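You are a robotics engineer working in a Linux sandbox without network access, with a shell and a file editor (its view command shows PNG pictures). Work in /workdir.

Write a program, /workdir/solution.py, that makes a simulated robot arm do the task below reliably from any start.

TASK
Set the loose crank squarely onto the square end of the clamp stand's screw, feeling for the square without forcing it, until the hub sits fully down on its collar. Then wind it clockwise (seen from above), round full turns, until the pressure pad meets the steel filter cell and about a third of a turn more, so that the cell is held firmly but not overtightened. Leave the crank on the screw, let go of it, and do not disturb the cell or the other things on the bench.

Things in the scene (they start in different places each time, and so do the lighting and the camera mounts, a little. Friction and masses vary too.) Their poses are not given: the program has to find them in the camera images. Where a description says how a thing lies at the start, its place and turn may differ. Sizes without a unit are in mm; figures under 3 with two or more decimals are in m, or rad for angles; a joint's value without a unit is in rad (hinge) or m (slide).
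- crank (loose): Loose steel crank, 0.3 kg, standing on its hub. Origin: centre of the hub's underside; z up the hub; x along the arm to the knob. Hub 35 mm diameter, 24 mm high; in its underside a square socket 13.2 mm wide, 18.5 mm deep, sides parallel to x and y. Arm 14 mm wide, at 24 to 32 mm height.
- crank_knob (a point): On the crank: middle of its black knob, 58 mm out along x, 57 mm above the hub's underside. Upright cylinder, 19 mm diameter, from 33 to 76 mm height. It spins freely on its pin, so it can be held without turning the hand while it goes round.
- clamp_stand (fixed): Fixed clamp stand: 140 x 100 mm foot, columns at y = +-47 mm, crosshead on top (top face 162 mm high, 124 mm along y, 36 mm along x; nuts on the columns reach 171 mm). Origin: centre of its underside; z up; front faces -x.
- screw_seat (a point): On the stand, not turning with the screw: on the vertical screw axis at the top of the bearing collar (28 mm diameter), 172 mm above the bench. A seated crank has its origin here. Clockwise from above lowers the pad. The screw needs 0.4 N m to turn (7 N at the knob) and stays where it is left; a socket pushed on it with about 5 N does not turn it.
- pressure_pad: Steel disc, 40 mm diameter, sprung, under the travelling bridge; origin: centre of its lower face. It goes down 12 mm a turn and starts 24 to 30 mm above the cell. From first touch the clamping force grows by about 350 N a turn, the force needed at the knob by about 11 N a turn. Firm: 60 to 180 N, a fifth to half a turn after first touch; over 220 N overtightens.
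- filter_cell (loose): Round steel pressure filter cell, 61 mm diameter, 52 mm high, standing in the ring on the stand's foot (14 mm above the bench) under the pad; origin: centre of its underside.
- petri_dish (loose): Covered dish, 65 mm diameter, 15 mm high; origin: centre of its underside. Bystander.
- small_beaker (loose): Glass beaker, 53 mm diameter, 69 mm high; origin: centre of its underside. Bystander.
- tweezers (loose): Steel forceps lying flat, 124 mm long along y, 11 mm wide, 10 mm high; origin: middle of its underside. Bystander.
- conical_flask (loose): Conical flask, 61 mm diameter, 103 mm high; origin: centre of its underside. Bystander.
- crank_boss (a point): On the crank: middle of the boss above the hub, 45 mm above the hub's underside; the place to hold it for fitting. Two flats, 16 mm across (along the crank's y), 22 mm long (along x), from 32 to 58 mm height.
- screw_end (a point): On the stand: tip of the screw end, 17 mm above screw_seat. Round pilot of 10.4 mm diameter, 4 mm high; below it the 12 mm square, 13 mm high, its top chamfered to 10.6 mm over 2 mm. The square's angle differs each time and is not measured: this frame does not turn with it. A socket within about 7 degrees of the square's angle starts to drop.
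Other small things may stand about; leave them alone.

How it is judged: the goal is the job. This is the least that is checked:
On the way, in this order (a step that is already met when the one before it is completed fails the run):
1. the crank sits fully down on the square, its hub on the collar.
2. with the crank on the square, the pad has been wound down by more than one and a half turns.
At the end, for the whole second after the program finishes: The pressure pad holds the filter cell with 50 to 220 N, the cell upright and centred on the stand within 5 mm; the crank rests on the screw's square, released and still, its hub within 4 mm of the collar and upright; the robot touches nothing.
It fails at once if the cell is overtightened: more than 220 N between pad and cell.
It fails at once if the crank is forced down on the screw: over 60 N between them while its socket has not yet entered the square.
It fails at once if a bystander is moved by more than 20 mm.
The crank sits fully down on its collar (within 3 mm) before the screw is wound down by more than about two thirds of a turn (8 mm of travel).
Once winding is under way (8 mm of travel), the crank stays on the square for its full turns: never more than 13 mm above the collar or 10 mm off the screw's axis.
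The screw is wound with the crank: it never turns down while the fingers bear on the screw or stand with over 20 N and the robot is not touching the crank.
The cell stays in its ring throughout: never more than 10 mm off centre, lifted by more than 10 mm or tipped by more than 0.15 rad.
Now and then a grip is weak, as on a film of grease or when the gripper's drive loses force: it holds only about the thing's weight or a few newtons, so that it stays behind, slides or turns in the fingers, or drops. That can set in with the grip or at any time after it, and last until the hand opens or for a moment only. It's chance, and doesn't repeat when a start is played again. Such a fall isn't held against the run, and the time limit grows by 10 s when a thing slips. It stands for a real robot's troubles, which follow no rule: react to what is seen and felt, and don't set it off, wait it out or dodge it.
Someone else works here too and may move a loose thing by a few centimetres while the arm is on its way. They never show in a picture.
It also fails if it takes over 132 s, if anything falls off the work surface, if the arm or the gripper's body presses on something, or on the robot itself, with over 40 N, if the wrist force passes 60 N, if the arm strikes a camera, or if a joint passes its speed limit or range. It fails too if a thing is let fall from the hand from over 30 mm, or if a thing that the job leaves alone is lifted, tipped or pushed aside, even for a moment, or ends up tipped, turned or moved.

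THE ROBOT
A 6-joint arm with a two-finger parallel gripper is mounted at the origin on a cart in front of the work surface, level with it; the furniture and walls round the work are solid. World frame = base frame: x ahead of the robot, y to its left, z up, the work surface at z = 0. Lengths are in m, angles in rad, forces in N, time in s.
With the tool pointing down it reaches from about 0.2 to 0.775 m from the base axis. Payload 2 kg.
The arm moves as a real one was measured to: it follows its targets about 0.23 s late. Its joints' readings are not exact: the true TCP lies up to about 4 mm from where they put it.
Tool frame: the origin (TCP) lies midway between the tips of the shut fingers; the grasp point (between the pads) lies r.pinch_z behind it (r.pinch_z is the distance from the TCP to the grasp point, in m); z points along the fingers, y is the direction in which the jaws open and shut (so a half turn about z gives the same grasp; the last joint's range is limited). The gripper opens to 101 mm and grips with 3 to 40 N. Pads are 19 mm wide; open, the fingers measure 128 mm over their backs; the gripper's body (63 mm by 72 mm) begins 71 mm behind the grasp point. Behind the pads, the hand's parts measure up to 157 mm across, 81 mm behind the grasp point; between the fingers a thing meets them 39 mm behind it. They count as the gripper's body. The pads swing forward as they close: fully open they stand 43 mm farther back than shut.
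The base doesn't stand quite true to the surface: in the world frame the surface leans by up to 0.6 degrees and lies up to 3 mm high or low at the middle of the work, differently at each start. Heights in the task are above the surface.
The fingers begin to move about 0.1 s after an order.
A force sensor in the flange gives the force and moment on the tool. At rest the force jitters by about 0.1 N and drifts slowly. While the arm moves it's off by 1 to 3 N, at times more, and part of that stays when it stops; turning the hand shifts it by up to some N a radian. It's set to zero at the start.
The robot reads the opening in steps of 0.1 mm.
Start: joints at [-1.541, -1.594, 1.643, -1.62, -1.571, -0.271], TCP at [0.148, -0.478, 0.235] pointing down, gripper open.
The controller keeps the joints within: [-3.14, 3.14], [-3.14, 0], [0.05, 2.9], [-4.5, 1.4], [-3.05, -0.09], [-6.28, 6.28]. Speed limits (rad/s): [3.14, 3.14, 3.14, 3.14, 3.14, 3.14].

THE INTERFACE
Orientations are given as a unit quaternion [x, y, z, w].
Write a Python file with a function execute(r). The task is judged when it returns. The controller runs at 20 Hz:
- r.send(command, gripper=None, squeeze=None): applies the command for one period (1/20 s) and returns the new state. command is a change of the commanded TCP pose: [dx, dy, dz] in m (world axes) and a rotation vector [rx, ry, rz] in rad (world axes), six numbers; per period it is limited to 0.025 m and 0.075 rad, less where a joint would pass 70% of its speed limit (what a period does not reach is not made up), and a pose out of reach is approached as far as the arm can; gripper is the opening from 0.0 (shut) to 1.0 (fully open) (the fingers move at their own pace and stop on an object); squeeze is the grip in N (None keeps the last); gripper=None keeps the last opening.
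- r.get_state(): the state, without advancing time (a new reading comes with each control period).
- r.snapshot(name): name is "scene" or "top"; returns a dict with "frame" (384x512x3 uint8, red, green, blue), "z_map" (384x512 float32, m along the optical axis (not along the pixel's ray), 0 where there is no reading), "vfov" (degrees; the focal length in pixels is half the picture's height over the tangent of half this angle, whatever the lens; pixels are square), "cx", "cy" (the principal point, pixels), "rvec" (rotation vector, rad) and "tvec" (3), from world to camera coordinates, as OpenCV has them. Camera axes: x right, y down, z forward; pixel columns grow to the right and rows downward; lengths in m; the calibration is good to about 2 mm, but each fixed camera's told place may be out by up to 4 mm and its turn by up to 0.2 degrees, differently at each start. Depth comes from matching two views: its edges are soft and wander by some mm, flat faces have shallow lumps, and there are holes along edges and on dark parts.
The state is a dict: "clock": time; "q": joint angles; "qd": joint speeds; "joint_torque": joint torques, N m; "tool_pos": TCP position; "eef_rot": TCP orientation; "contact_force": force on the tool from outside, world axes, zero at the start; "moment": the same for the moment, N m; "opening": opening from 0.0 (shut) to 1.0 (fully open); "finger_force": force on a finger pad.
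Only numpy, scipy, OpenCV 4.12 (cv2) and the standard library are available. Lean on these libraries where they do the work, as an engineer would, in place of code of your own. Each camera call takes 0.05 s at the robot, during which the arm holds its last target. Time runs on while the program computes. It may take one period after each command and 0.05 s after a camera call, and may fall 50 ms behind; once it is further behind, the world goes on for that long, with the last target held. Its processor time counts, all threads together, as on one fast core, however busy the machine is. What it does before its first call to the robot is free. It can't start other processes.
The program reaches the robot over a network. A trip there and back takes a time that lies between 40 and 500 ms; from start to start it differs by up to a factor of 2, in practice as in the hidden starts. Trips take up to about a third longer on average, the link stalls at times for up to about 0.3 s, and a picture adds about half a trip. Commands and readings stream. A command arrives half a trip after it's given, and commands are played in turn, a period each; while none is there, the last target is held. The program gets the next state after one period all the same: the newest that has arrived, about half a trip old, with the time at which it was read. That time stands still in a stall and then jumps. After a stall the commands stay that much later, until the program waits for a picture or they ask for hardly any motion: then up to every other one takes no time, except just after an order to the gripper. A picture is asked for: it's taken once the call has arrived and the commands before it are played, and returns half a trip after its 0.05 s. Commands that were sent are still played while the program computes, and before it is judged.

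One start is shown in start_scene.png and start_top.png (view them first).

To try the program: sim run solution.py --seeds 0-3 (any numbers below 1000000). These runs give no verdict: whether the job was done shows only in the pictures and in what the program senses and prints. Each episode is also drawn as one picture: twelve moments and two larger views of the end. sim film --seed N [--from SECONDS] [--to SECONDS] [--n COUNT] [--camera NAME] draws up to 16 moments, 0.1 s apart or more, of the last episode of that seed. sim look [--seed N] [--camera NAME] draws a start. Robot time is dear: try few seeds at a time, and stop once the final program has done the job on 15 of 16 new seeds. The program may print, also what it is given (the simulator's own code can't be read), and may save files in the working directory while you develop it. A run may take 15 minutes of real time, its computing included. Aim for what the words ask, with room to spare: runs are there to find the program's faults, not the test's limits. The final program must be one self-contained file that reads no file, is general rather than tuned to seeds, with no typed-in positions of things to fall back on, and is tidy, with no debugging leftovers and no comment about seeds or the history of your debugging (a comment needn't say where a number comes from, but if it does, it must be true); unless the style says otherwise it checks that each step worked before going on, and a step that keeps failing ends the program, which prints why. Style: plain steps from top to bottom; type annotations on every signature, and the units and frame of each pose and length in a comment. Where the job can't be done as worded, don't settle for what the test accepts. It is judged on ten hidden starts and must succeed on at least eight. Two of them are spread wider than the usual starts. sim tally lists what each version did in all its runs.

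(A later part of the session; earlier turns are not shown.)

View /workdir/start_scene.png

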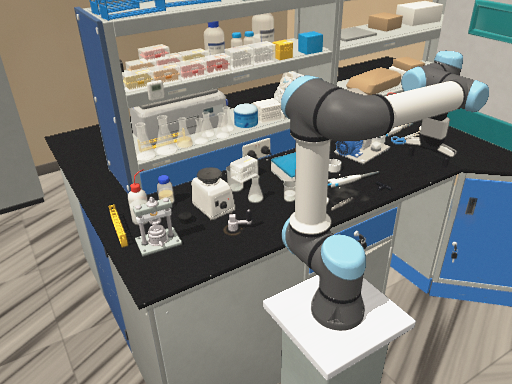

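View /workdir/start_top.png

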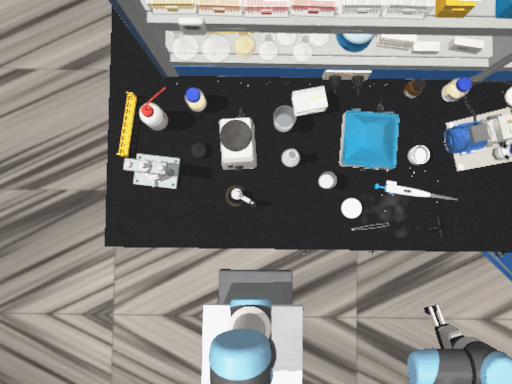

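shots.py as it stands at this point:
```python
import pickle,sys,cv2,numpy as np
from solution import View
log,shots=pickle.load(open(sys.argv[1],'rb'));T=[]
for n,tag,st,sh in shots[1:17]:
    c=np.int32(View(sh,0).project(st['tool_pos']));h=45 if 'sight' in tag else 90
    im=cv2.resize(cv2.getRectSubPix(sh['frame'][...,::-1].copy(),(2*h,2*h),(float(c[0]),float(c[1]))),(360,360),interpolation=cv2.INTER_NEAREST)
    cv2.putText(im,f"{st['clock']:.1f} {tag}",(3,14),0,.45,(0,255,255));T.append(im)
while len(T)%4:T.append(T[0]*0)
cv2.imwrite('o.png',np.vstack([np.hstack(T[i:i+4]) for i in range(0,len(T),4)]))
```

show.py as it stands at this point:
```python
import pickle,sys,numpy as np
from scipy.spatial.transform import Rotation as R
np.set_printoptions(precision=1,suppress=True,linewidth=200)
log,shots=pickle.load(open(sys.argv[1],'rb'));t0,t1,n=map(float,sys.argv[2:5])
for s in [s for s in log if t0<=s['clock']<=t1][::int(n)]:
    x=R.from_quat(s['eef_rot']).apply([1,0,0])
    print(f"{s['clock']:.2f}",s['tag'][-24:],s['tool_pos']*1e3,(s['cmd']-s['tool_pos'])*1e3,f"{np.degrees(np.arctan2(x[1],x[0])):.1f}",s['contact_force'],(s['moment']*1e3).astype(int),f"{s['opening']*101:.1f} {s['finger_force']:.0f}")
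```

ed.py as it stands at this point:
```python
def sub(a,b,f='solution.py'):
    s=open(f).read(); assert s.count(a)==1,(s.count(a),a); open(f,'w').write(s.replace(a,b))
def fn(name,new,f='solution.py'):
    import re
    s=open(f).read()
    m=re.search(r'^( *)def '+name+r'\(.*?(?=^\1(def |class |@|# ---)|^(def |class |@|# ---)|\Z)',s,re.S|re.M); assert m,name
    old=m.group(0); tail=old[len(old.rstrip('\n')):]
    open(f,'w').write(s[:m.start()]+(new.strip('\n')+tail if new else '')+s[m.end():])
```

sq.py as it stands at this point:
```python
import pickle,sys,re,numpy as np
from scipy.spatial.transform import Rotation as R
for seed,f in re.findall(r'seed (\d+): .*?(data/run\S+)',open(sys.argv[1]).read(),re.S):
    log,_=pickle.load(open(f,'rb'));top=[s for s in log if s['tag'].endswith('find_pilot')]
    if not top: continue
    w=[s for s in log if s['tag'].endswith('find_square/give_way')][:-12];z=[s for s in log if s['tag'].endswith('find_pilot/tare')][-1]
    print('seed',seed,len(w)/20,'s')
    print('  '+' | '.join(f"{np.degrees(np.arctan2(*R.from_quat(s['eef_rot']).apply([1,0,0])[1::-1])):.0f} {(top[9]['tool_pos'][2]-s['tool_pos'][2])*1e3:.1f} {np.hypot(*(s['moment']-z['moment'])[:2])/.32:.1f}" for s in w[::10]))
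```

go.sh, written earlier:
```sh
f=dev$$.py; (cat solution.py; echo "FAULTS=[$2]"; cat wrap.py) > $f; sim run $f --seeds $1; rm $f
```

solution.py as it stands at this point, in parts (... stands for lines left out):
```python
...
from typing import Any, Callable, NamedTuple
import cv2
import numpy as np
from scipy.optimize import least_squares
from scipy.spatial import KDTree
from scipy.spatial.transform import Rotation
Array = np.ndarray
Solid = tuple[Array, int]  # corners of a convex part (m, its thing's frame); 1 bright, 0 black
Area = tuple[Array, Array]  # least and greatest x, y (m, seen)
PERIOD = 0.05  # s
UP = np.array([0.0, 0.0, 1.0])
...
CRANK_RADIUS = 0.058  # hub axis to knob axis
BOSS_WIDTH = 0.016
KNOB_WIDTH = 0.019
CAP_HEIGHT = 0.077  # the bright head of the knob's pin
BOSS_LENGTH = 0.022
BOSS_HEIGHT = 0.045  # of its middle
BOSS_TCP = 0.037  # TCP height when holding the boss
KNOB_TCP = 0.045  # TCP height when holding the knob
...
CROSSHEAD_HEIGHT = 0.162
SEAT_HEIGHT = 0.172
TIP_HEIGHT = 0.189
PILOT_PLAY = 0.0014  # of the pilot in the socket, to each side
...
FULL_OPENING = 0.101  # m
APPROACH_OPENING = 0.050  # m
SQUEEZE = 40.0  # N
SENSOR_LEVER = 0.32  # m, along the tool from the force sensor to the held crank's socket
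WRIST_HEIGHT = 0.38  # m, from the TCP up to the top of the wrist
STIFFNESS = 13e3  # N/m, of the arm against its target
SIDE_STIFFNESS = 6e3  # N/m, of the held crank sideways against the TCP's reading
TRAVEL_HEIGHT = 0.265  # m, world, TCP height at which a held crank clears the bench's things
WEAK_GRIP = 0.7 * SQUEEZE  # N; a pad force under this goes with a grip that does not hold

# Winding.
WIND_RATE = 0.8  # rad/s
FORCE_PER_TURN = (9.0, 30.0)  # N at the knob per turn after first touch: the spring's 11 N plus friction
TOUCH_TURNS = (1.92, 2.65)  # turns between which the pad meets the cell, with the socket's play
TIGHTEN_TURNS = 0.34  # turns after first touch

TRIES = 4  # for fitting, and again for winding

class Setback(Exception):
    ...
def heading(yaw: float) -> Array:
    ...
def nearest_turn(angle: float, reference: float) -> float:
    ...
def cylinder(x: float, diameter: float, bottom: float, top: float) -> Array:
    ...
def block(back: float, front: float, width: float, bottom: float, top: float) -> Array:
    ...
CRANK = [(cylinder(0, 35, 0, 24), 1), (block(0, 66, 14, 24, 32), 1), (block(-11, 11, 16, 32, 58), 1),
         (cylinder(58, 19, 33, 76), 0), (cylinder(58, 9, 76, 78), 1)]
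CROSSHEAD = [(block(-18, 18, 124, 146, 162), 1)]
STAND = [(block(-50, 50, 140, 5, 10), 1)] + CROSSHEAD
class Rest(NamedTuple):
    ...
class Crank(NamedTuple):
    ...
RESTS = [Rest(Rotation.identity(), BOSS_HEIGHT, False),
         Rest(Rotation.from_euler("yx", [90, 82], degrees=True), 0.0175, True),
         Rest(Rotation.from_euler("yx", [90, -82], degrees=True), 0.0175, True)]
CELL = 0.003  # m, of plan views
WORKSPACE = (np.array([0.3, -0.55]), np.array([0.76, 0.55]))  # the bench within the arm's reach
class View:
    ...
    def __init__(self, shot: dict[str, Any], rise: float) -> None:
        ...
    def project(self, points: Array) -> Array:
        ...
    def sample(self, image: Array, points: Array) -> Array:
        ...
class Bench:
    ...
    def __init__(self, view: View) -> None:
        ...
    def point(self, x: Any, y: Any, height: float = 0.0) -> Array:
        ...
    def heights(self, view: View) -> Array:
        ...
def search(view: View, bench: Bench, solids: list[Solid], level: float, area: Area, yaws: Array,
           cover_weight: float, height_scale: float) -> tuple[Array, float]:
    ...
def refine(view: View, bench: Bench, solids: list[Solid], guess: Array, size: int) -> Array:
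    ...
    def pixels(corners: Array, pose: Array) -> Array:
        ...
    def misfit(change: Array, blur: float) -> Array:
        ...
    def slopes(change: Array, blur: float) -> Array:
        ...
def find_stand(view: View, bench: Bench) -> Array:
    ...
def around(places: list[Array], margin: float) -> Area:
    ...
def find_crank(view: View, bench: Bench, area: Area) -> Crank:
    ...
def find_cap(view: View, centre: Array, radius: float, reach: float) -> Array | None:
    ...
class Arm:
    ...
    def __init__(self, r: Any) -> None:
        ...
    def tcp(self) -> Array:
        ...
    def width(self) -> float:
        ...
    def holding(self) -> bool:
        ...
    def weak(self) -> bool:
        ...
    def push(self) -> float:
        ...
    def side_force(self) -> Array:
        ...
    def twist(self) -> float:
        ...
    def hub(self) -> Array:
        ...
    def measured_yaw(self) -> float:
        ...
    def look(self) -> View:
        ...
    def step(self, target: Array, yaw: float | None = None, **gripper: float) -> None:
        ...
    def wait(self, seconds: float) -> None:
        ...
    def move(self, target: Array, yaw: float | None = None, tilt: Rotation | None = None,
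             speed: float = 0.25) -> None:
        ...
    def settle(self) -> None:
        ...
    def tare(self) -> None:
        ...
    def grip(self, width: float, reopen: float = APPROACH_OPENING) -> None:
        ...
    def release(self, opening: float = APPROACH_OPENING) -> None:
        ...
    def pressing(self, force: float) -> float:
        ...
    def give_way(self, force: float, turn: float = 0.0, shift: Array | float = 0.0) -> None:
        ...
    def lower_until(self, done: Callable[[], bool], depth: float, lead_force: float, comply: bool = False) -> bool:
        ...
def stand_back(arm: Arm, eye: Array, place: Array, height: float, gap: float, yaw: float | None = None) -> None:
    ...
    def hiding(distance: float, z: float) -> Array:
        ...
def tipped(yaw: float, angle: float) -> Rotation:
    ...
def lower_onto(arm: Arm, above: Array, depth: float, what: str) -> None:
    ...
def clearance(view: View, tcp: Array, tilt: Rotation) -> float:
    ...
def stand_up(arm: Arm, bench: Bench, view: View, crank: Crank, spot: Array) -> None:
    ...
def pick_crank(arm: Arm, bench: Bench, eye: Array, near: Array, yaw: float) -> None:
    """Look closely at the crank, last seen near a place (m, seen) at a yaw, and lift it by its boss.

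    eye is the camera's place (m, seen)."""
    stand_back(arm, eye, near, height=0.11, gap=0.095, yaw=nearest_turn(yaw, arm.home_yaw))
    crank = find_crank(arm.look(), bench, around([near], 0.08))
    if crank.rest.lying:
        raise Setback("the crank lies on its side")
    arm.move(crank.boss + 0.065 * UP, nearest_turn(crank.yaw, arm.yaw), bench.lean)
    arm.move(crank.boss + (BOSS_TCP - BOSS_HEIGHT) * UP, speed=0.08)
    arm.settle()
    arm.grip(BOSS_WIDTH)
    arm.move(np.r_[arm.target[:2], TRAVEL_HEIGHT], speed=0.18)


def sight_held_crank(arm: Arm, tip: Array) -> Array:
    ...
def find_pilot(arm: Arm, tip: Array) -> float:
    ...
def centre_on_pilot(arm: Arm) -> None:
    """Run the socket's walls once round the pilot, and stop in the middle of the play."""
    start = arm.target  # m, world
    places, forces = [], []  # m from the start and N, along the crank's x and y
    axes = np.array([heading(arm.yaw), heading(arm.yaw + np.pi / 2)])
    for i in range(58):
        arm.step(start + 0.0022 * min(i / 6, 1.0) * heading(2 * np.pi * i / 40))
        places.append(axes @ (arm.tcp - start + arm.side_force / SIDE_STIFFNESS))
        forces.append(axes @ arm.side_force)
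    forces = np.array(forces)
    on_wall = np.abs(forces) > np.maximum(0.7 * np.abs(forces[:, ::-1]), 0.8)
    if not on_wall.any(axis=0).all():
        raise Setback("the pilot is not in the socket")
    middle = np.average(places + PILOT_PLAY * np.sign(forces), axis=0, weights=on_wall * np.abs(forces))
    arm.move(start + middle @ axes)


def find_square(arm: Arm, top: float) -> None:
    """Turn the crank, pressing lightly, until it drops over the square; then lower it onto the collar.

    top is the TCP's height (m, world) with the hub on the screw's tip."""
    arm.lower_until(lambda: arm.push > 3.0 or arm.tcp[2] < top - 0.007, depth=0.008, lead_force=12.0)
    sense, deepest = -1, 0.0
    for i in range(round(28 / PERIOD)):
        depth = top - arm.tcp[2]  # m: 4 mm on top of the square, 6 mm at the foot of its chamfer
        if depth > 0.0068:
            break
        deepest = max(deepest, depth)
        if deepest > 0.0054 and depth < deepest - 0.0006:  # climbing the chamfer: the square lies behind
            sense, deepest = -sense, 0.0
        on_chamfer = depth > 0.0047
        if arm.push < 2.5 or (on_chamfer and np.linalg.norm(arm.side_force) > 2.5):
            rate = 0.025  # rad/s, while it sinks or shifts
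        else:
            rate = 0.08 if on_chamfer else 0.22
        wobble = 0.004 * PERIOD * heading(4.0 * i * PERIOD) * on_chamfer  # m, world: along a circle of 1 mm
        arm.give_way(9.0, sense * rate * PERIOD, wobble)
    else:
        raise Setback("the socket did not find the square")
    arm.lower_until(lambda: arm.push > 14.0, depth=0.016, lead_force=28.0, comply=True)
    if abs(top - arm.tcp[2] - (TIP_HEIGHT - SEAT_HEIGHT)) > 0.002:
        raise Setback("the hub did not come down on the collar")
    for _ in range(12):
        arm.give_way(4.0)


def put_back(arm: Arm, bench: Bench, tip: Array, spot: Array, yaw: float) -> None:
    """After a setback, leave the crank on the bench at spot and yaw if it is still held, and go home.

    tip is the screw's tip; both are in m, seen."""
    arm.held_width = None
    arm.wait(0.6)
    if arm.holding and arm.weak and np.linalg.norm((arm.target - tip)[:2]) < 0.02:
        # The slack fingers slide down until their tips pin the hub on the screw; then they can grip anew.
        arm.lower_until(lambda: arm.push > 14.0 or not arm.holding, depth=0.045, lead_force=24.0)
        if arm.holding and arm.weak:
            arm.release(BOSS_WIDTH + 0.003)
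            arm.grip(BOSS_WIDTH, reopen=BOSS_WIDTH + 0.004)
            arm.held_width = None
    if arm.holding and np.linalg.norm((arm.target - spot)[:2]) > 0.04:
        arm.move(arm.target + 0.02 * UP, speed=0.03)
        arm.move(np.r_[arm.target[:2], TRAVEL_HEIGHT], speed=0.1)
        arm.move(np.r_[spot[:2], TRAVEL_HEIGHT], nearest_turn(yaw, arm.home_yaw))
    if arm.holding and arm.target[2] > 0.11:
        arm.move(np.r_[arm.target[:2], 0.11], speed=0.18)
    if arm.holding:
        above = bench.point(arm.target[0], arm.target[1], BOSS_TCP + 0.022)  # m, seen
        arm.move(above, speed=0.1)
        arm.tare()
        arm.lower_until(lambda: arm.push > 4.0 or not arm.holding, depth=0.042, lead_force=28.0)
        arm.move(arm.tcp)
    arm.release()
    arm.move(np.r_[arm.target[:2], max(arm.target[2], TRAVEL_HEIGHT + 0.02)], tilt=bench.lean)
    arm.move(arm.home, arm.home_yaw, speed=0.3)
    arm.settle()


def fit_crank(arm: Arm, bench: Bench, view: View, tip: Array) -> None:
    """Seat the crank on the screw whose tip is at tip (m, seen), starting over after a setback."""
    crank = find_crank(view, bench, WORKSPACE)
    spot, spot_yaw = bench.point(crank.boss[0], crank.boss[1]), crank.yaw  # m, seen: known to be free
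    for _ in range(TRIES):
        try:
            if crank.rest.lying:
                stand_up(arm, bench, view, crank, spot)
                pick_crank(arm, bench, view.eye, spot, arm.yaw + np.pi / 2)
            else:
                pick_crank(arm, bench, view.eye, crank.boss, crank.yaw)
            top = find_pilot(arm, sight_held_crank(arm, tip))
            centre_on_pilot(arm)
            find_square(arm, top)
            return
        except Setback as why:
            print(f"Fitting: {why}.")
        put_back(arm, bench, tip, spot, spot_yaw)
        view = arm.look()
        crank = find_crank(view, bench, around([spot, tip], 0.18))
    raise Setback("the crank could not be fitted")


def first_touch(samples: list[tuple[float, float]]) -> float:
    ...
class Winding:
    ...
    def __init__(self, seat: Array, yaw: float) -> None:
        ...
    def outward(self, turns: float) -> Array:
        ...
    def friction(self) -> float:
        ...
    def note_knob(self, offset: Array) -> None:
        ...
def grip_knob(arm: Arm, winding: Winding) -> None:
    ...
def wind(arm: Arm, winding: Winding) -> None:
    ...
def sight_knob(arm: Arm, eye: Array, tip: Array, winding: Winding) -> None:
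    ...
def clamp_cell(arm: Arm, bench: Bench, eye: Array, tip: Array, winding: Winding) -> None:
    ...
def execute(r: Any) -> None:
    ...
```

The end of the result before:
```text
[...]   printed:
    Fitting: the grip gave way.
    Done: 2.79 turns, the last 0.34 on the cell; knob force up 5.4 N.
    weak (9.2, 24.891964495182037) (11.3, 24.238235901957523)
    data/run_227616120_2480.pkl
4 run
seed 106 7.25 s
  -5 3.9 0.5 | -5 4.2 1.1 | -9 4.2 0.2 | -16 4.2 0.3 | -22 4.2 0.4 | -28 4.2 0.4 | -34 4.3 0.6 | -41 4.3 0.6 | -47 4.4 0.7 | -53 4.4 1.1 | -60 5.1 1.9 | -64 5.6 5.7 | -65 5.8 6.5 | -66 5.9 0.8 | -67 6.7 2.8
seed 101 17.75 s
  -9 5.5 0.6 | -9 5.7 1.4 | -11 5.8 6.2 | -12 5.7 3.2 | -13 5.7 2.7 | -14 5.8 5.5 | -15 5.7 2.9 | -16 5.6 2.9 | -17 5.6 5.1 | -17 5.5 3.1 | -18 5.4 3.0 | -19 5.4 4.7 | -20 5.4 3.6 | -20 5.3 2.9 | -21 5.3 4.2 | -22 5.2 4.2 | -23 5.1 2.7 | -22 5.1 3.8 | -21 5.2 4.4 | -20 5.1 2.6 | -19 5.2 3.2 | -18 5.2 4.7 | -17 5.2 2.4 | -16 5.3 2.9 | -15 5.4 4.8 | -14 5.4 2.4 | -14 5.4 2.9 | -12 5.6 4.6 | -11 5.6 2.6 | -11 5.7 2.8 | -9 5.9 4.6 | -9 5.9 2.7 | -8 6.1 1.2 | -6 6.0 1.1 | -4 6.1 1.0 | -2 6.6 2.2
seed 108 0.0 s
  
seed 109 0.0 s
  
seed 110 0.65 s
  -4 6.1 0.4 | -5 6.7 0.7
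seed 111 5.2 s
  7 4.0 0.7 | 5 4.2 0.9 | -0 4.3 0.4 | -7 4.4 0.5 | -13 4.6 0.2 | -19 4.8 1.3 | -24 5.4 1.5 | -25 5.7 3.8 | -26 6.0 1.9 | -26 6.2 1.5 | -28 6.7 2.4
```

```bash
cd /workdir; python3 shots.py data/run_227592514_2478.pkl; python3 - <<'E'
import pickle,glob,numpy as np
for f in sorted(glob.glob('data/run_227*.pkl'))+['data/run_226224925_1745.pkl']:
    log,_=pickle.load(open(f,'rb'))
    ff=[s['finger_force'] for s in log if any(k in s['tag'] for k in('sight_held','find_','centre_on','/wind'))]
    print(f,round(min(ff),1))
E
python3 show.py data/run_227616120_2480.pkl 8 16 4
```

View /workdir/o.png

```text
data/run_227201470_2342.pkl 34.8
data/run_227283448_2368.pkl 34.5
data/run_227419749_2429.pkl 34.5
data/run_227508670_2452.pkl 34.6
data/run_227587533_2479.pkl 34.5
data/run_227590843_2477.pkl 34.5
data/run_227592514_2478.pkl 34.5
data/run_227616120_2480.pkl 34.5
data/run_226224925_1745.pkl 34.5
8.05 it_crank/pick_crank/grip [ 401.3 -126.9   38.9] [-0. -0. -0.] 39.3 [-2.2  1.2  0.9] [-10 -41  -4] 50.0 0
8.25 it_crank/pick_crank/grip [ 401.3 -126.9   38.8] [-0. -0. -0.] 39.3 [-2.4  1.1  0.7] [-20 -48  -4] 29.1 0
8.45 it_crank/pick_crank/grip [ 401.5 -127.1   39.2] [-0.3  0.2 -0.4] 39.3 [-4.3  1.7  8.1] [237 456   4] 14.7 35
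8.64 it_crank/pick_crank/grip [ 401.5 -127.1   39.1] [-0.2  0.2 -0.3] 39.3 [-1.9  0.6  2.4] [-183 -227  -26] 15.0 28
8.84 fit_crank/put_back/wait [ 401.5 -127.1   39.1] [-0.2  0.2  0.6] 39.3 [-1.9  0.9  3.3] [-139 -158  -25] 15.1 26
9.05 fit_crank/put_back/wait [ 401.4 -127.    39.1] [-0.1  0.1  0.6] 39.3 [-2.   0.8  0.3] [-152 -233   -9] 15.1 25
9.25 fit_crank/put_back/wait [ 401.2 -126.9   39.4] [ 0.1 -0.1  0.3] 39.3 [-2.3  0.3 -1.5] [ -29 -132  -12] 15.1 25
9.45 fit_crank/put_back/move [ 401.2 -126.8   39.5] [ 0.1 -0.1 10.7] 39.3 [-2.2  0.8 -1.5] [ -12 -123   -5] 15.1 25
9.65 ank/put_back/tare/settle [ 401.2 -126.8   39.6] [ 0.1 -0.1 21.3] 39.3 [-2.3  1.1 -1.9] [ -26 -117   -7] 15.1 25
9.84 ank/put_back/tare/settle [ 401.1 -126.8   42.2] [ 0.2 -0.1 18.6] 39.3 [-1.5  0.8 -1.9] [ -42 -126   -3] 15.1 22
10.05 ank/put_back/tare/settle [ 401.3 -126.9   54.4] [-0.  -0.   6.4] 39.3 [-1.7  1.8 -1.3] [ 58 -18 -11] 14.4 22
10.25 ank/put_back/tare/settle [ 401.2 -126.9   59.5] [ 0.  -0.   1.4] 39.3 [-2.3  1.3 -1.5] [ 21 -51  -1] 13.7 22
10.44 ank/put_back/tare/settle [ 401.2 -126.8   60.5] [ 0.1 -0.1  0.4] 39.3 [-2.4  1.5 -1.8] [ 30 -46 -13] 13.3 22
10.65 fit_crank/put_back/tare [ 401.2 -126.8   60.7] [ 0.1 -0.1  0.2] 39.3 [-2.3  0.9 -1.9] [ 15 -63   3] 13.0 22
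10.84 fit_crank/put_back/tare [ 401.2 -126.8   60.7] [ 0.1 -0.1  0.1] 39.3 [-2.4  1.3 -1.9] [ 24 -62 -10] 12.9 22
11.03 ank/put_back/lower_until [ 401.2 -126.8   60.7] [ 0.1 -0.1 -1.5] 39.3 [-2.7  1.  -2. ] [ 12 -55  -9] 12.9 22
11.25 ank/put_back/lower_until [ 401.2 -126.9   60.7] [ 0.1 -0.1 -2. ] 39.3 [-2.7  1.3 -0.9] [ -8  53 -14] 12.9 23
11.43 fit_crank/put_back/move [ 401.3 -127.1   60.1] [-0.   0.1 -1. ] 39.3 [-3.6  0.8  3.4] [-42 445   0] 12.9 28
11.63 fit_crank/put_back/move [ 401.3 -127.    59.1] [ 0.1 -0.1  1.5] 39.3 [-3.6  1.4  4.1] [164 398 -21] 13.6 26
11.85 t_crank/put_back/release [ 401.2 -126.9   59. ] [ 0.1 -0.2  1.7] 39.3 [-2.5  1.1 -0.5] [83  5  0] 13.6 25
12.04 t_crank/put_back/release [ 401.2 -126.9   59.9] [ 0.1 -0.1  0.8] 39.3 [-2.   1.3 -2.1] [ 106 -185   -9] 15.1 7
12.25 t_crank/put_back/release [ 401.4 -127.1   60.5] [-0.  -0.   0.1] 39.3 [-2.4  1.4  0. ] [  7 -26 -14] 40.9 0
12.45 fit_crank/put_back/move [ 401.4 -127.1   60.6] [-0.  -0.   6.8] 39.3 [-2.4  1.3  0.3] [ -8 -48  -7] 50.0 0
12.65 fit_crank/put_back/move [ 401.4 -127.1   60.6] [-0.   0.  56.1] 39.3 [-2.5  1.1 -0.2] [-24 -42 -17] 50.0 0
12.84 fit_crank/put_back/move [ 401.2 -127.    63.9] [  0.2  -0.1 128.4] 39.3 [-2.1  0.4 -0.3] [  0 -40 -16] 50.0 0
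13.05 fit_crank/put_back/move [ 401.8 -127.4   95.7] [ -0.5   0.4 163. ] 39.3 [-2.5  0.6 -1.7] [ -3 -29 -17] 50.0 0
13.25 fit_crank/put_back/move [ 403.4 -128.5  157.8] [ -2.    1.5 127.2] 39.3 [-0.1  2.5  0.3] [-21 -51 -12] 50.0 0
13.45 fit_crank/put_back/move [ 403.7 -128.7  226.3] [-6.4 -4.1 57.9] 39.3 [-2.8  1.   1.7] [-10 -43 -18] 50.0 0
13.65 fit_crank/put_back/move [ 402.5 -128.   269.6] [-17.4 -21.6  12.2] 39.3 [-1.7  0.7  2.1] [  6 -42 -22] 50.0 0
13.84 fit_crank/put_back/move [ 399.5 -130.4  281.4] [-33.8 -46.1  -3.4] 38.3 [-1.6  2.  -0.2] [ 36 -72  -5] 50.0 0
14.04 fit_crank/put_back/move [ 390.9 -141.9  282.4] [-50.6 -69.6  -9.4] 34.6 [-2.4  2.  -0.7] [ 26 -74  -4] 50.0 0
14.25 fit_crank/put_back/move [ 374.7 -164.7  279.6] [-63.9 -87.7 -12.5] 27.4 [-2.8  1.  -0.5] [ 21 -69  -5] 50.0 0
14.44 fit_crank/put_back/move [ 353.7 -194.4  275.5] [ -74.9 -102.3  -14.7] 17.9 [-0.8  1.  -0.8] [  9 -67  -5] 50.0 0
14.65 fit_crank/put_back/move [ 325.7 -234.   269.9] [ -79.1 -107.3  -15.5] 5.4 [-0.1  1.6  0.9] [  4 -32  -5] 50.0 0
14.85 fit_crank/put_back/move [ 295.3 -276.5  263.9] [ -79.2 -106.9  -15.4] -8.2 [0.7 2.9 0.7] [-10 -34 -10] 50.0 0
15.05 fit_crank/put_back/move [ 263.6 -320.6  257.6] [-74.  -99.6 -14.4] -22.3 [ 1.4  0.6 -0.8] [-25 -11  -8] 50.0 0
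15.25 fit_crank/put_back/move [ 232.5 -363.4  251.5] [-63.8 -85.7 -12.5] -36.1 [-1.2  0.  -0.4] [-33  15   3] 50.0 0
15.44 fit_crank/put_back/move [ 205.1 -400.8  246.2] [-50.5 -67.8 -10. ] -48.1 [-0.2  2.4 -0.3] [-20  18  11] 50.0 0
15.65 fit_crank/put_back/move [ 180.1 -434.7  241.3] [-31.7 -42.5  -6.3] -59.0 [-0.  -1.7  0. ] [-33  23   0] 50.0 0
15.85 it_crank/put_back/settle [ 162.4 -458.4  237.8] [-14.3 -19.1  -2.8] -66.6 [-0.4  1.   0.6] [-44  30  -6] 50.0 0
```

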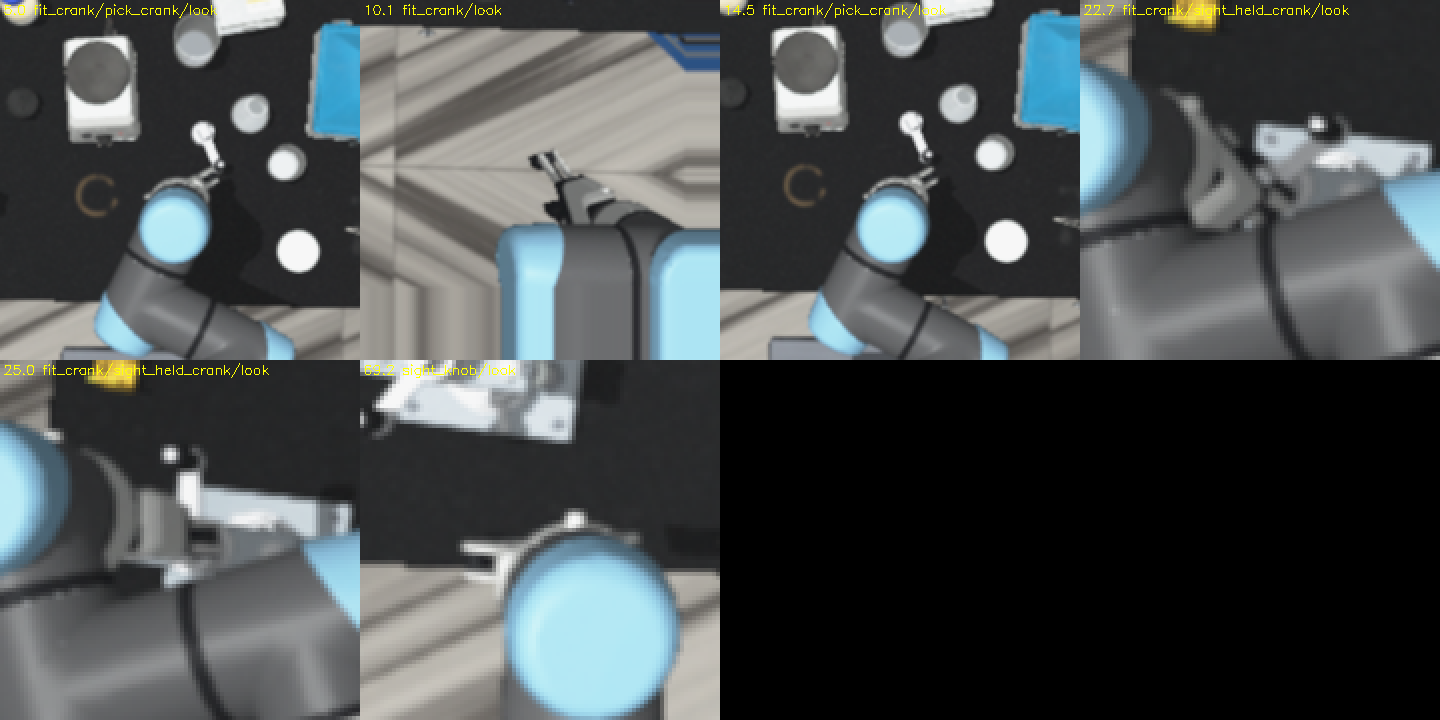

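```bash
cd /workdir; python3 - <<'E'
from ed import *
sub('''    stand_back(arm, eye, near, height=0.11, gap=0.095,''','''    facing = max(-np.cos(yaw - np.arctan2(near[1], near[0])), 0.0)  # 1 if the knob points at the base
    stand_back(arm, eye, near, height=0.11, gap=0.095 + 0.03 * facing,''')
sub("yaw=nearest_turn(yaw, arm.home_yaw))","yaw=nearest_turn(yaw, arm.home_yaw))")
sub('''    if arm.holding:
        above = bench.point(arm.target[0], arm.target[1], BOSS_TCP + 0.022)  # m, seen
        arm.move(above, speed=0.1)
''','''    down = bench.point(arm.target[0], arm.target[1], BOSS_TCP)  # m, seen, TCP with the hub on the bench
    if arm.holding and arm.target[2] > down[2] + 0.005:
        arm.move(down + min(arm.target[2] - down[2], 0.022) * UP, speed=0.1)
''')
sub("WEAK_GRIP = 0.7 *","WEAK_GRIP = 0.77 *")
sub("0.004 * PERIOD * heading(4.0 * i * PERIOD) * on_chamfer  # m, world: along a circle of 1 mm","0.002 * PERIOD * heading(4.0 * i * PERIOD) * on_chamfer  # m, world: round a circle of radius 0.5 mm")
sub("np.linalg.norm(arm.side_force) > 2.5)","np.linalg.norm(arm.side_force) > 3.5)")
sub("rate = 0.08 if","rate = 0.07 if")
sub("arm.yaw + np.pi / 2)\n            else","arm.yaw + (np.pi / 2 if crank.rest is RESTS[1] else -np.pi / 2))\n            else")
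sub('''                pick_crank(arm, bench, view.eye, spot, arm.yaw + (np.pi / 2 if crank.rest is RESTS[1] else -np.pi / 2))
''','''                knob_side = np.sign(crank.rest.rotation.apply([1.0, 0.0, 0.0])[1])  # left or right of the hand's x
                pick_crank(arm, bench, view.eye, spot, arm.yaw + knob_side * np.pi / 2)
''')
E
awk 'length>120' solution.py; (sh go.sh 106; sh go.sh 101) > out.txt; grep -v drawn out.txt; python3 sq.py out.txt
```

```text
seed 106: ran (86.15 s, 0.95 s of it while the program computed)
  peaks (forces smoothed over 0.04 s; joint_speed as a share of its limit): {'wrist_N': 18.23, 'joint_speed': 0.56}
  printed:
    Done: 2.71 turns, the last 0.34 on the cell; knob force up 5.0 N.
    data/run_227737130_2617.pkl
1 run
seed 101: ran (73.91 s, 0.91 s of it while the program computed)
  peaks (forces smoothed over 0.04 s; joint_speed as a share of its limit): {'wrist_N': 17.31, 'joint_speed': 0.57}
  printed:
    Done: 2.38 turns, the last 0.34 on the cell; knob force up 5.3 N.
    data/run_227820222_2639.pkl
1 run
seed 106 18.45 s
  -5 4.0 0.5 | -5 4.2 1.1 | -9 4.2 0.3 | -15 4.2 0.3 | -21 4.2 0.3 | -27 4.2 0.5 | -34 4.2 0.6 | -40 4.3 0.6 | -47 4.4 0.8 | -53 4.4 1.0 | -59 5.1 1.8 | -64 5.5 4.5 | -66 5.8 5.1 | -66 5.9 0.7 | -67 6.2 1.0 | -69 6.1 1.1 | -71 6.1 0.4 | -73 6.1 2.3 | -75 6.1 6.7 | -77 6.0 5.0 | -78 6.0 3.4 | -79 6.0 5.1 | -80 5.8 1.7 | -81 5.8 0.8 | -82 5.7 3.5 | -84 5.6 1.8 | -86 5.5 0.6 | -86 5.5 3.5 | -84 5.4 1.7 | -83 5.4 1.4 | -81 5.4 2.1 | -79 5.5 1.6 | -77 5.5 1.6 | -75 5.7 1.5 | -73 5.9 0.2 | -71 6.0 0.8 | -69 6.6 0.8
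seed 101 10.0 s
  -9 5.4 0.7 | -9 5.7 1.3 | -10 5.8 3.4 | -12 5.8 1.7 | -14 5.7 1.3 | -16 5.7 3.6 | -18 5.6 1.5 | -19 5.5 1.1 | -21 5.4 3.4 | -23 5.3 1.8 | -25 5.2 0.9 | -27 5.2 3.2 | -27 4.5 1.7 | -24 4.4 0.6 | -17 4.5 0.5 | -11 5.0 1.3 | -5 5.4 1.0 | -4 5.8 1.3 | -3 5.9 0.5 | -2 6.3 0.6
```

```bash
cd /workdir; python3 - <<'E'
from ed import *
s=open('solution.py').read()
i=s.index("        on_chamfer = depth > 0.0047");j=s.index('    else:\n        raise Setback("the socket did not find the square")')
s=s[:i]+'''        # The deeper, the nearer the square's angle: turn slower (rad/s) and wobble wider (m, radius).
        rate, radius = (0.035, 0.0011) if depth > 0.0059 else (0.07, 0.0003) if depth > 0.0047 else (0.22, 0.0)
        if arm.push < 2.5 or (radius > 0 and np.linalg.norm(arm.side_force) > 3.5):
            rate = 0.02  # let it sink or shift first
        wobble = radius * WOBBLE_RATE * PERIOD * heading(WOBBLE_RATE * i * PERIOD)  # m, world
        arm.give_way(9.0, sense * rate * PERIOD, wobble)
'''+s[j:]
open('solution.py','w').write(s)
sub("# Winding.\n","# Fitting and winding.\nWOBBLE_RATE = 4.0  # rad/s, of the small circles that ease the socket onto the square\n")
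sub("round(28 / PERIOD)","round(32 / PERIOD)")
E
(sh go.sh 106; sh go.sh 101; sh go.sh 6-7) > out.txt; grep -v drawn out.txt; python3 sq.py out.txt
```

```text
seed 106: ran (77.68 s, 0.88 s of it while the program computed)
  peaks (forces smoothed over 0.04 s; joint_speed as a share of its limit): {'wrist_N': 17.88, 'joint_speed': 0.56}
  printed:
    Done: 2.70 turns, the last 0.34 on the cell; knob force up 5.0 N.
    data/run_227922528_2686.pkl
1 run
seed 101: ran (73.81 s, 0.89 s of it while the program computed)
  peaks (forces smoothed over 0.04 s; joint_speed as a share of its limit): {'wrist_N': 17.34, 'joint_speed': 0.57}
  printed:
    Done: 2.38 turns, the last 0.34 on the cell; knob force up 5.5 N.
    data/run_228007431_2710.pkl
1 run
seed 6: ran (63.43 s, 0.92 s of it while the program computed)
  peaks (forces smoothed over 0.04 s; joint_speed as a share of its limit): {'wrist_N': 21.5, 'joint_speed': 0.54}
  printed:
    Done: 2.58 turns, the last 0.34 on the cell; knob force up 5.7 N.
    data/run_228078764_2733.pkl
seed 7: ran (64.43 s, 0.93 s of it while the program computed)
  peaks (forces smoothed over 0.04 s; joint_speed as a share of its limit): {'wrist_N': 15.57, 'joint_speed': 0.56}
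  printed:
    Done: 2.51 turns, the last 0.34 on the cell; knob force up 5.6 N.
    data/run_228073620_2734.pkl
2 run
seed 106 8.75 s
  -5 3.9 0.5 | -5 4.2 1.1 | -9 4.2 0.3 | -15 4.2 0.3 | -22 4.2 0.3 | -28 4.2 0.6 | -34 4.3 0.6 | -41 4.3 0.6 | -47 4.4 0.7 | -53 4.4 1.1 | -60 5.1 2.0 | -64 5.6 4.3 | -65 5.8 4.1 | -65 5.9 0.7 | -66 6.1 1.4 | -67 6.0 7.3 | -68 6.0 1.4 | -69 6.7 2.5
seed 101 10.0 s
  -9 5.4 0.6 | -9 5.7 1.2 | -10 5.8 2.5 | -13 5.8 1.2 | -14 5.7 1.2 | -16 5.7 2.7 | -18 5.6 1.3 | -20 5.5 0.9 | -22 5.4 2.7 | -23 5.3 1.4 | -25 5.2 0.7 | -27 5.2 2.5 | -27 4.5 1.8 | -24 4.5 0.9 | -17 4.5 0.4 | -11 4.8 1.6 | -5 5.3 1.2 | -3 5.7 0.7 | -3 6.0 0.6 | -2 6.5 0.5
seed 6 4.9 s
  5 4.1 0.8 | 4 4.3 0.8 | -2 4.4 0.2 | -8 4.5 0.2 | -15 4.6 0.3 | -21 5.1 1.1 | -24 5.5 0.8 | -25 5.9 1.8 | -27 6.2 0.8 | -28 6.6 2.5
seed 7 6.45 s
  -2 4.4 0.7 | -3 4.6 1.2 | -9 4.5 0.3 | -16 4.4 0.1 | -22 4.4 0.1 | -28 4.4 0.1 | -35 4.4 0.1 | -41 4.5 0.2 | -47 4.7 0.1 | -53 5.2 1.3 | -54 5.7 1.7 | -55 6.1 0.7 | -56 6.6 3.0
```

```bash
cd /workdir; md5sum solution.py; sim run solution.py --seeds 200-207 | grep -v drawn
```

```text
5c3c4f24b441e64a4f748161b9bcebcd  solution.py
seed 200: ran (72.08 s, 0.78 s of it while the program computed)
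  peaks (forces smoothed over 0.04 s; joint_speed as a share of its limit): {'wrist_N': 19.17, 'joint_speed': 0.45}
  printed:
    Done: 2.89 turns, the last 0.34 on the cell; knob force up 5.4 N.
seed 201: ran (64.36 s, 0.74 s of it while the program computed)
  peaks (forces smoothed over 0.04 s; joint_speed as a share of its limit): {'wrist_N': 17.7, 'joint_speed': 0.54}
  printed:
    Done: 2.46 turns, the last 0.34 on the cell; knob force up 5.6 N.
seed 202: ran (63.74 s, 0.76 s of it while the program computed)
  peaks (forces smoothed over 0.04 s; joint_speed as a share of its limit): {'wrist_N': 24.36, 'joint_speed': 0.59}
  printed:
    Done: 2.81 turns, the last 0.34 on the cell; knob force up 5.3 N.
seed 203: ran (76.73 s, 0.73 s of it while the program computed)
  peaks (forces smoothed over 0.04 s; joint_speed as a share of its limit): {'wrist_N': 19.76, 'joint_speed': 0.55}; upsets: ['crank was moved 23 mm at 5.5 s']
  printed:
    Done: 2.51 turns, the last 0.34 on the cell; knob force up 5.5 N.
seed 204: ran (61.04 s, 0.75 s of it while the program computed)
  peaks (forces smoothed over 0.04 s; joint_speed as a share of its limit): {'wrist_N': 17.07, 'joint_speed': 0.41}
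  printed:
    Done: 2.41 turns, the last 0.34 on the cell; knob force up 5.1 N.
seed 205: ran (77.62 s, 0.74 s of it while the program computed)
  peaks (forces smoothed over 0.04 s; joint_speed as a share of its limit): {'wrist_N': 26.03, 'joint_speed': 0.44}; upsets: ['crank was moved 21 mm at 3.6 s']
  printed:
    Done: 2.68 turns, the last 0.34 on the cell; knob force up 5.0 N.
seed 206: ran (63.83 s, 0.77 s of it while the program computed)
  peaks (forces smoothed over 0.04 s; joint_speed as a share of its limit): {'wrist_N': 23.87, 'joint_speed': 0.55}; upsets: ['crank was moved 22 mm at 4.7 s']
  printed:
    Done: 2.60 turns, the last 0.34 on the cell; knob force up 5.8 N.
seed 207: ran (64.83 s, 0.73 s of it while the program computed)
  peaks (forces smoothed over 0.04 s; joint_speed as a share of its limit): {'wrist_N': 25.32, 'joint_speed': 0.53}; upsets: ['crank was moved 16 mm at 3.1 s']
  printed:
    Done: 2.58 turns, the last 0.34 on the cell; knob force up 5.4 N.
8 run
```

```bash
cd /workdir; sim run solution.py --seeds 208-215 | grep -v drawn; ls -t pics | head -18
```

```text
seed 208: ran (68.81 s, 1.49 s of it while the program computed)
  peaks (forces smoothed over 0.04 s; joint_speed as a share of its limit): {'wrist_N': 24.42, 'joint_speed': 0.41}
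  printed:
    Done: 2.77 turns, the last 0.34 on the cell; knob force up 5.2 N.
seed 209: ran (67.77 s, 0.74 s of it while the program computed)
  peaks (forces smoothed over 0.04 s; joint_speed as a share of its limit): {'wrist_N': 19.04, 'joint_speed': 0.55}
  printed:
    Done: 2.86 turns, the last 0.34 on the cell; knob force up 5.9 N.
seed 210: ran (67.23 s, 0.78 s of it while the program computed)
  peaks (forces smoothed over 0.04 s; joint_speed as a share of its limit): {'wrist_N': 22.97, 'joint_speed': 0.57}; upsets: ['crank was moved 23 mm at 4.7 s']
  printed:
    Done: 2.46 turns, the last 0.34 on the cell; knob force up 5.5 N.
seed 211: ran (65.67 s, 0.75 s of it while the program computed)
  peaks (forces smoothed over 0.04 s; joint_speed as a share of its limit): {'wrist_N': 23.64, 'joint_speed': 0.42}; upsets: ['crank was moved 22 mm at 4.0 s']
  printed:
    Done: 2.86 turns, the last 0.34 on the cell; knob force up 5.2 N.
seed 212: ran (67.63 s, 0.75 s of it while the program computed)
  peaks (forces smoothed over 0.04 s; joint_speed as a share of its limit): {'wrist_N': 28.67, 'joint_speed': 0.55}
  printed:
    Done: 2.80 turns, the last 0.34 on the cell; knob force up 5.2 N.
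seed 213: ran (66.58 s, 0.79 s of it while the program computed)
  peaks (forces smoothed over 0.04 s; joint_speed as a share of its limit): {'wrist_N': 23.24, 'joint_speed': 0.41}
  printed:
    Done: 2.77 turns, the last 0.34 on the cell; knob force up 5.3 N.
seed 214: ran (73.38 s, 1.0 s of it while the program computed)
  peaks (forces smoothed over 0.04 s; joint_speed as a share of its limit): {'wrist_N': 24.22, 'joint_speed': 0.58}; upsets: ['crank was moved 24 mm at 4.1 s']
  printed:
    Done: 2.64 turns, the last 0.34 on the cell; knob force up 4.8 N.
seed 215: ran (65.98 s, 0.84 s of it while the program computed)
  peaks (forces smoothed over 0.04 s; joint_speed as a share of its limit): {'wrist_N': 18.69, 'joint_speed': 0.55}; upsets: ['crank was moved 25 mm at 3.4 s']
  printed:
    Done: 2.46 turns, the last 0.34 on the cell; knob force up 5.6 N.
8 run
film_72_215.png
film_72_214.png
film_72_213.png
film_72_212.png
film_72_211.png
film_72_210.png
film_72_209.png
film_72_208.png
film_64_207.png
film_64_206.png
film_64_205.png
film_64_204.png
film_64_203.png
film_64_202.png
film_64_201.png
film_64_200.png
film_56_7.png
film_56_6.png
```

```bash
cd /workdir; python3 - <<'E'
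import cv2,glob,numpy as np
fs=sorted(glob.glob('pics/film_64_2*')+glob.glob('pics/film_72_2*'))
T=[cv2.convertScaleAbs(cv2.resize(cv2.imread(f)[850:1010,730:930],None,fx=2,fy=2,interpolation=cv2.INTER_CUBIC),alpha=1.5) for f in fs]
cv2.imwrite('o.png',np.vstack([np.hstack(T[i:i+4]) for i in range(0,16,4)]))
T=[cv2.convertScaleAbs(cv2.imread(f)[770:970,110:510],alpha=1.5) for f in fs]
cv2.imwrite('o1.png',np.vstack([np.hstack(T[i:i+4]) for i in range(0,16,4)]))
E
sh go.sh 6 "['sight_held_crank/move',8,dict(gripper=.19)]"; sh go.sh 3 "['find_square/give_way',20,dict(squeeze=3)]"; sim tally | tail -30; md5sum solution.py; grep -n "DBG\|seed" solution.py
```

View /workdir/o.png

View /workdir/o1.png

```text
seed 6: ran (100.92 s, 1.89 s of it while the program computed)
  peaks (forces smoothed over 0.04 s; joint_speed as a share of its limit): {'wrist_N': 24.34, 'joint_speed': 0.54}
  printed:
    FAULT ['sight_held_crank/move', -1, {'gripper': 0.19}] 9.7
    Fitting: the grip gave way.
    Done: 2.57 turns, the last 0.34 on the cell; knob force up 5.7 N.
    weak (10.1, 2.343950495123863) (10.6, 0.0)
    data/run_228534190_3083.pkl
seed 6 drawn, picture: /workdir/pics/film_73_6.png
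1 run
seed 3: ran (121.9 s, 1.35 s of it while the program computed)
  peaks (forces smoothed over 0.04 s; joint_speed as a share of its limit): {'wrist_N': 22.25, 'joint_speed': 0.61}; upsets: ['crank was moved 25 mm at 3.4 s']
  printed:
    FAULT ['find_square/give_way', -1, {'squeeze': 3}] 27.7667
    Fitting: the grip gave way.
    Done: 2.54 turns, the last 0.34 on the cell; knob force up 5.3 N.
    weak (28.1, 0.0) (36.5, 5.356004315544851)
    data/run_228643506_3108.pkl
seed 3 drawn, picture: /workdir/pics/film_74_3.png
1 run
versions 1-11: 28 runs
version 12, dev1885.py: 2 runs, on seeds 5-6; peak wrist force 22 N, highest fall 172 mm, largest shift of a thing to be left alone 0 mm
version 13, dev1990.py: 2 runs, on seeds 5-6; peak wrist force 27 N, highest fall 187 mm, largest shift of a thing to be left alone 0 mm
version 14, e4.py: 1 runs, on seeds 0; peak wrist force 24 N, highest fall 0 mm, largest shift of a thing to be left alone 0 mm
version 15, dev2100.py: 1 runs, on seeds 3; peak wrist force 20 N, highest fall 0 mm, largest shift of a thing to be left alone 0 mm
version 16, solution.py: 8 runs, on seeds 100-107; peak wrist force 26 N, highest fall 0 mm, largest shift of a thing to be left alone 0 mm
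version 17, dev2360.py: 2 runs, on seeds 101,106; peak wrist force 18 N, highest fall 0 mm, largest shift of a thing to be left alone 0 mm
version 18, dev2421.py: 6 runs, on seeds 101,106,108-111; peak wrist force 25 N, highest fall 0 mm, largest shift of a thing to be left alone 0 mm
version 19, dev2609.py: 2 runs, on seeds 101,106; peak wrist force 18 N, highest fall 0 mm, largest shift of a thing to be left alone 0 mm
version 20, dev2678.py: 4 runs, on seeds 6-7,101,106; peak wrist force 22 N, highest fall 0 mm, largest shift of a thing to be left alone 0 mm
version 21, solution.py as it stands: 16 runs, on seeds 200-215; peak wrist force 29 N, highest fall 0 mm, largest shift of a thing to be left alone 0 mm
version 22, dev3076.py: 1 runs, on seeds 6; peak wrist force 24 N, highest fall 172 mm, largest shift of a thing to be left alone 0 mm
version 23, dev3101.py: 1 runs, on seeds 3; peak wrist force 22 N, highest fall 0 mm, largest shift of a thing to be left alone 0 mm
5c3c4f24b441e64a4f748161b9bcebcd  solution.py
```

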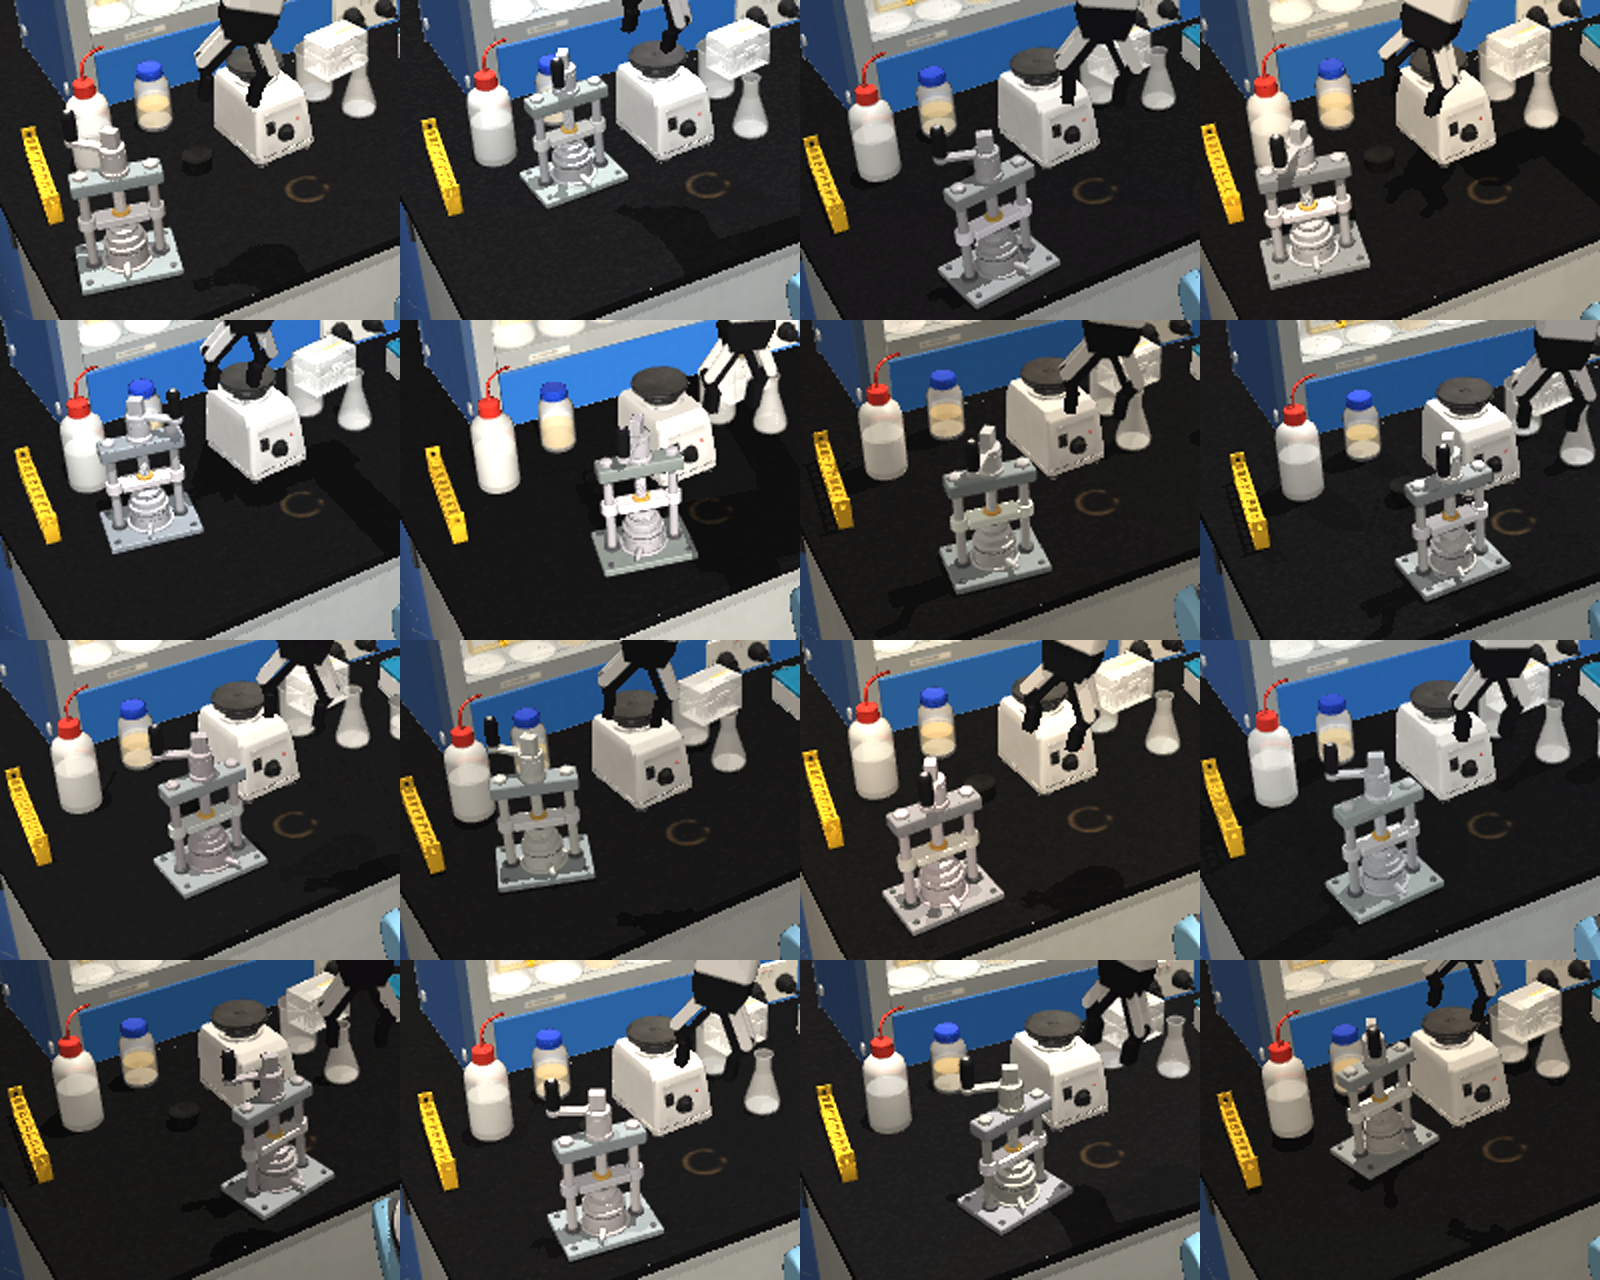

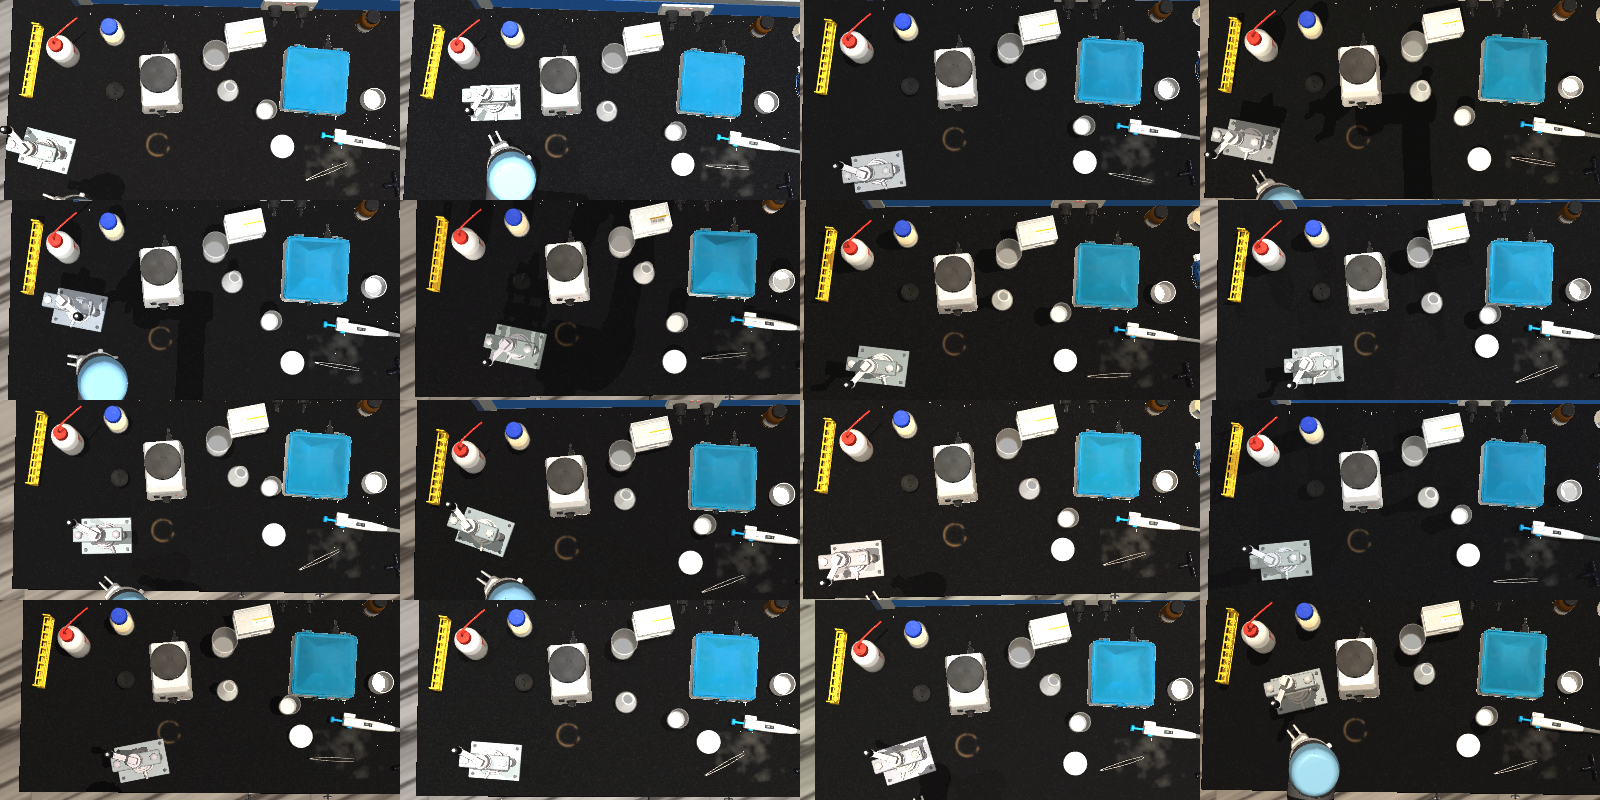

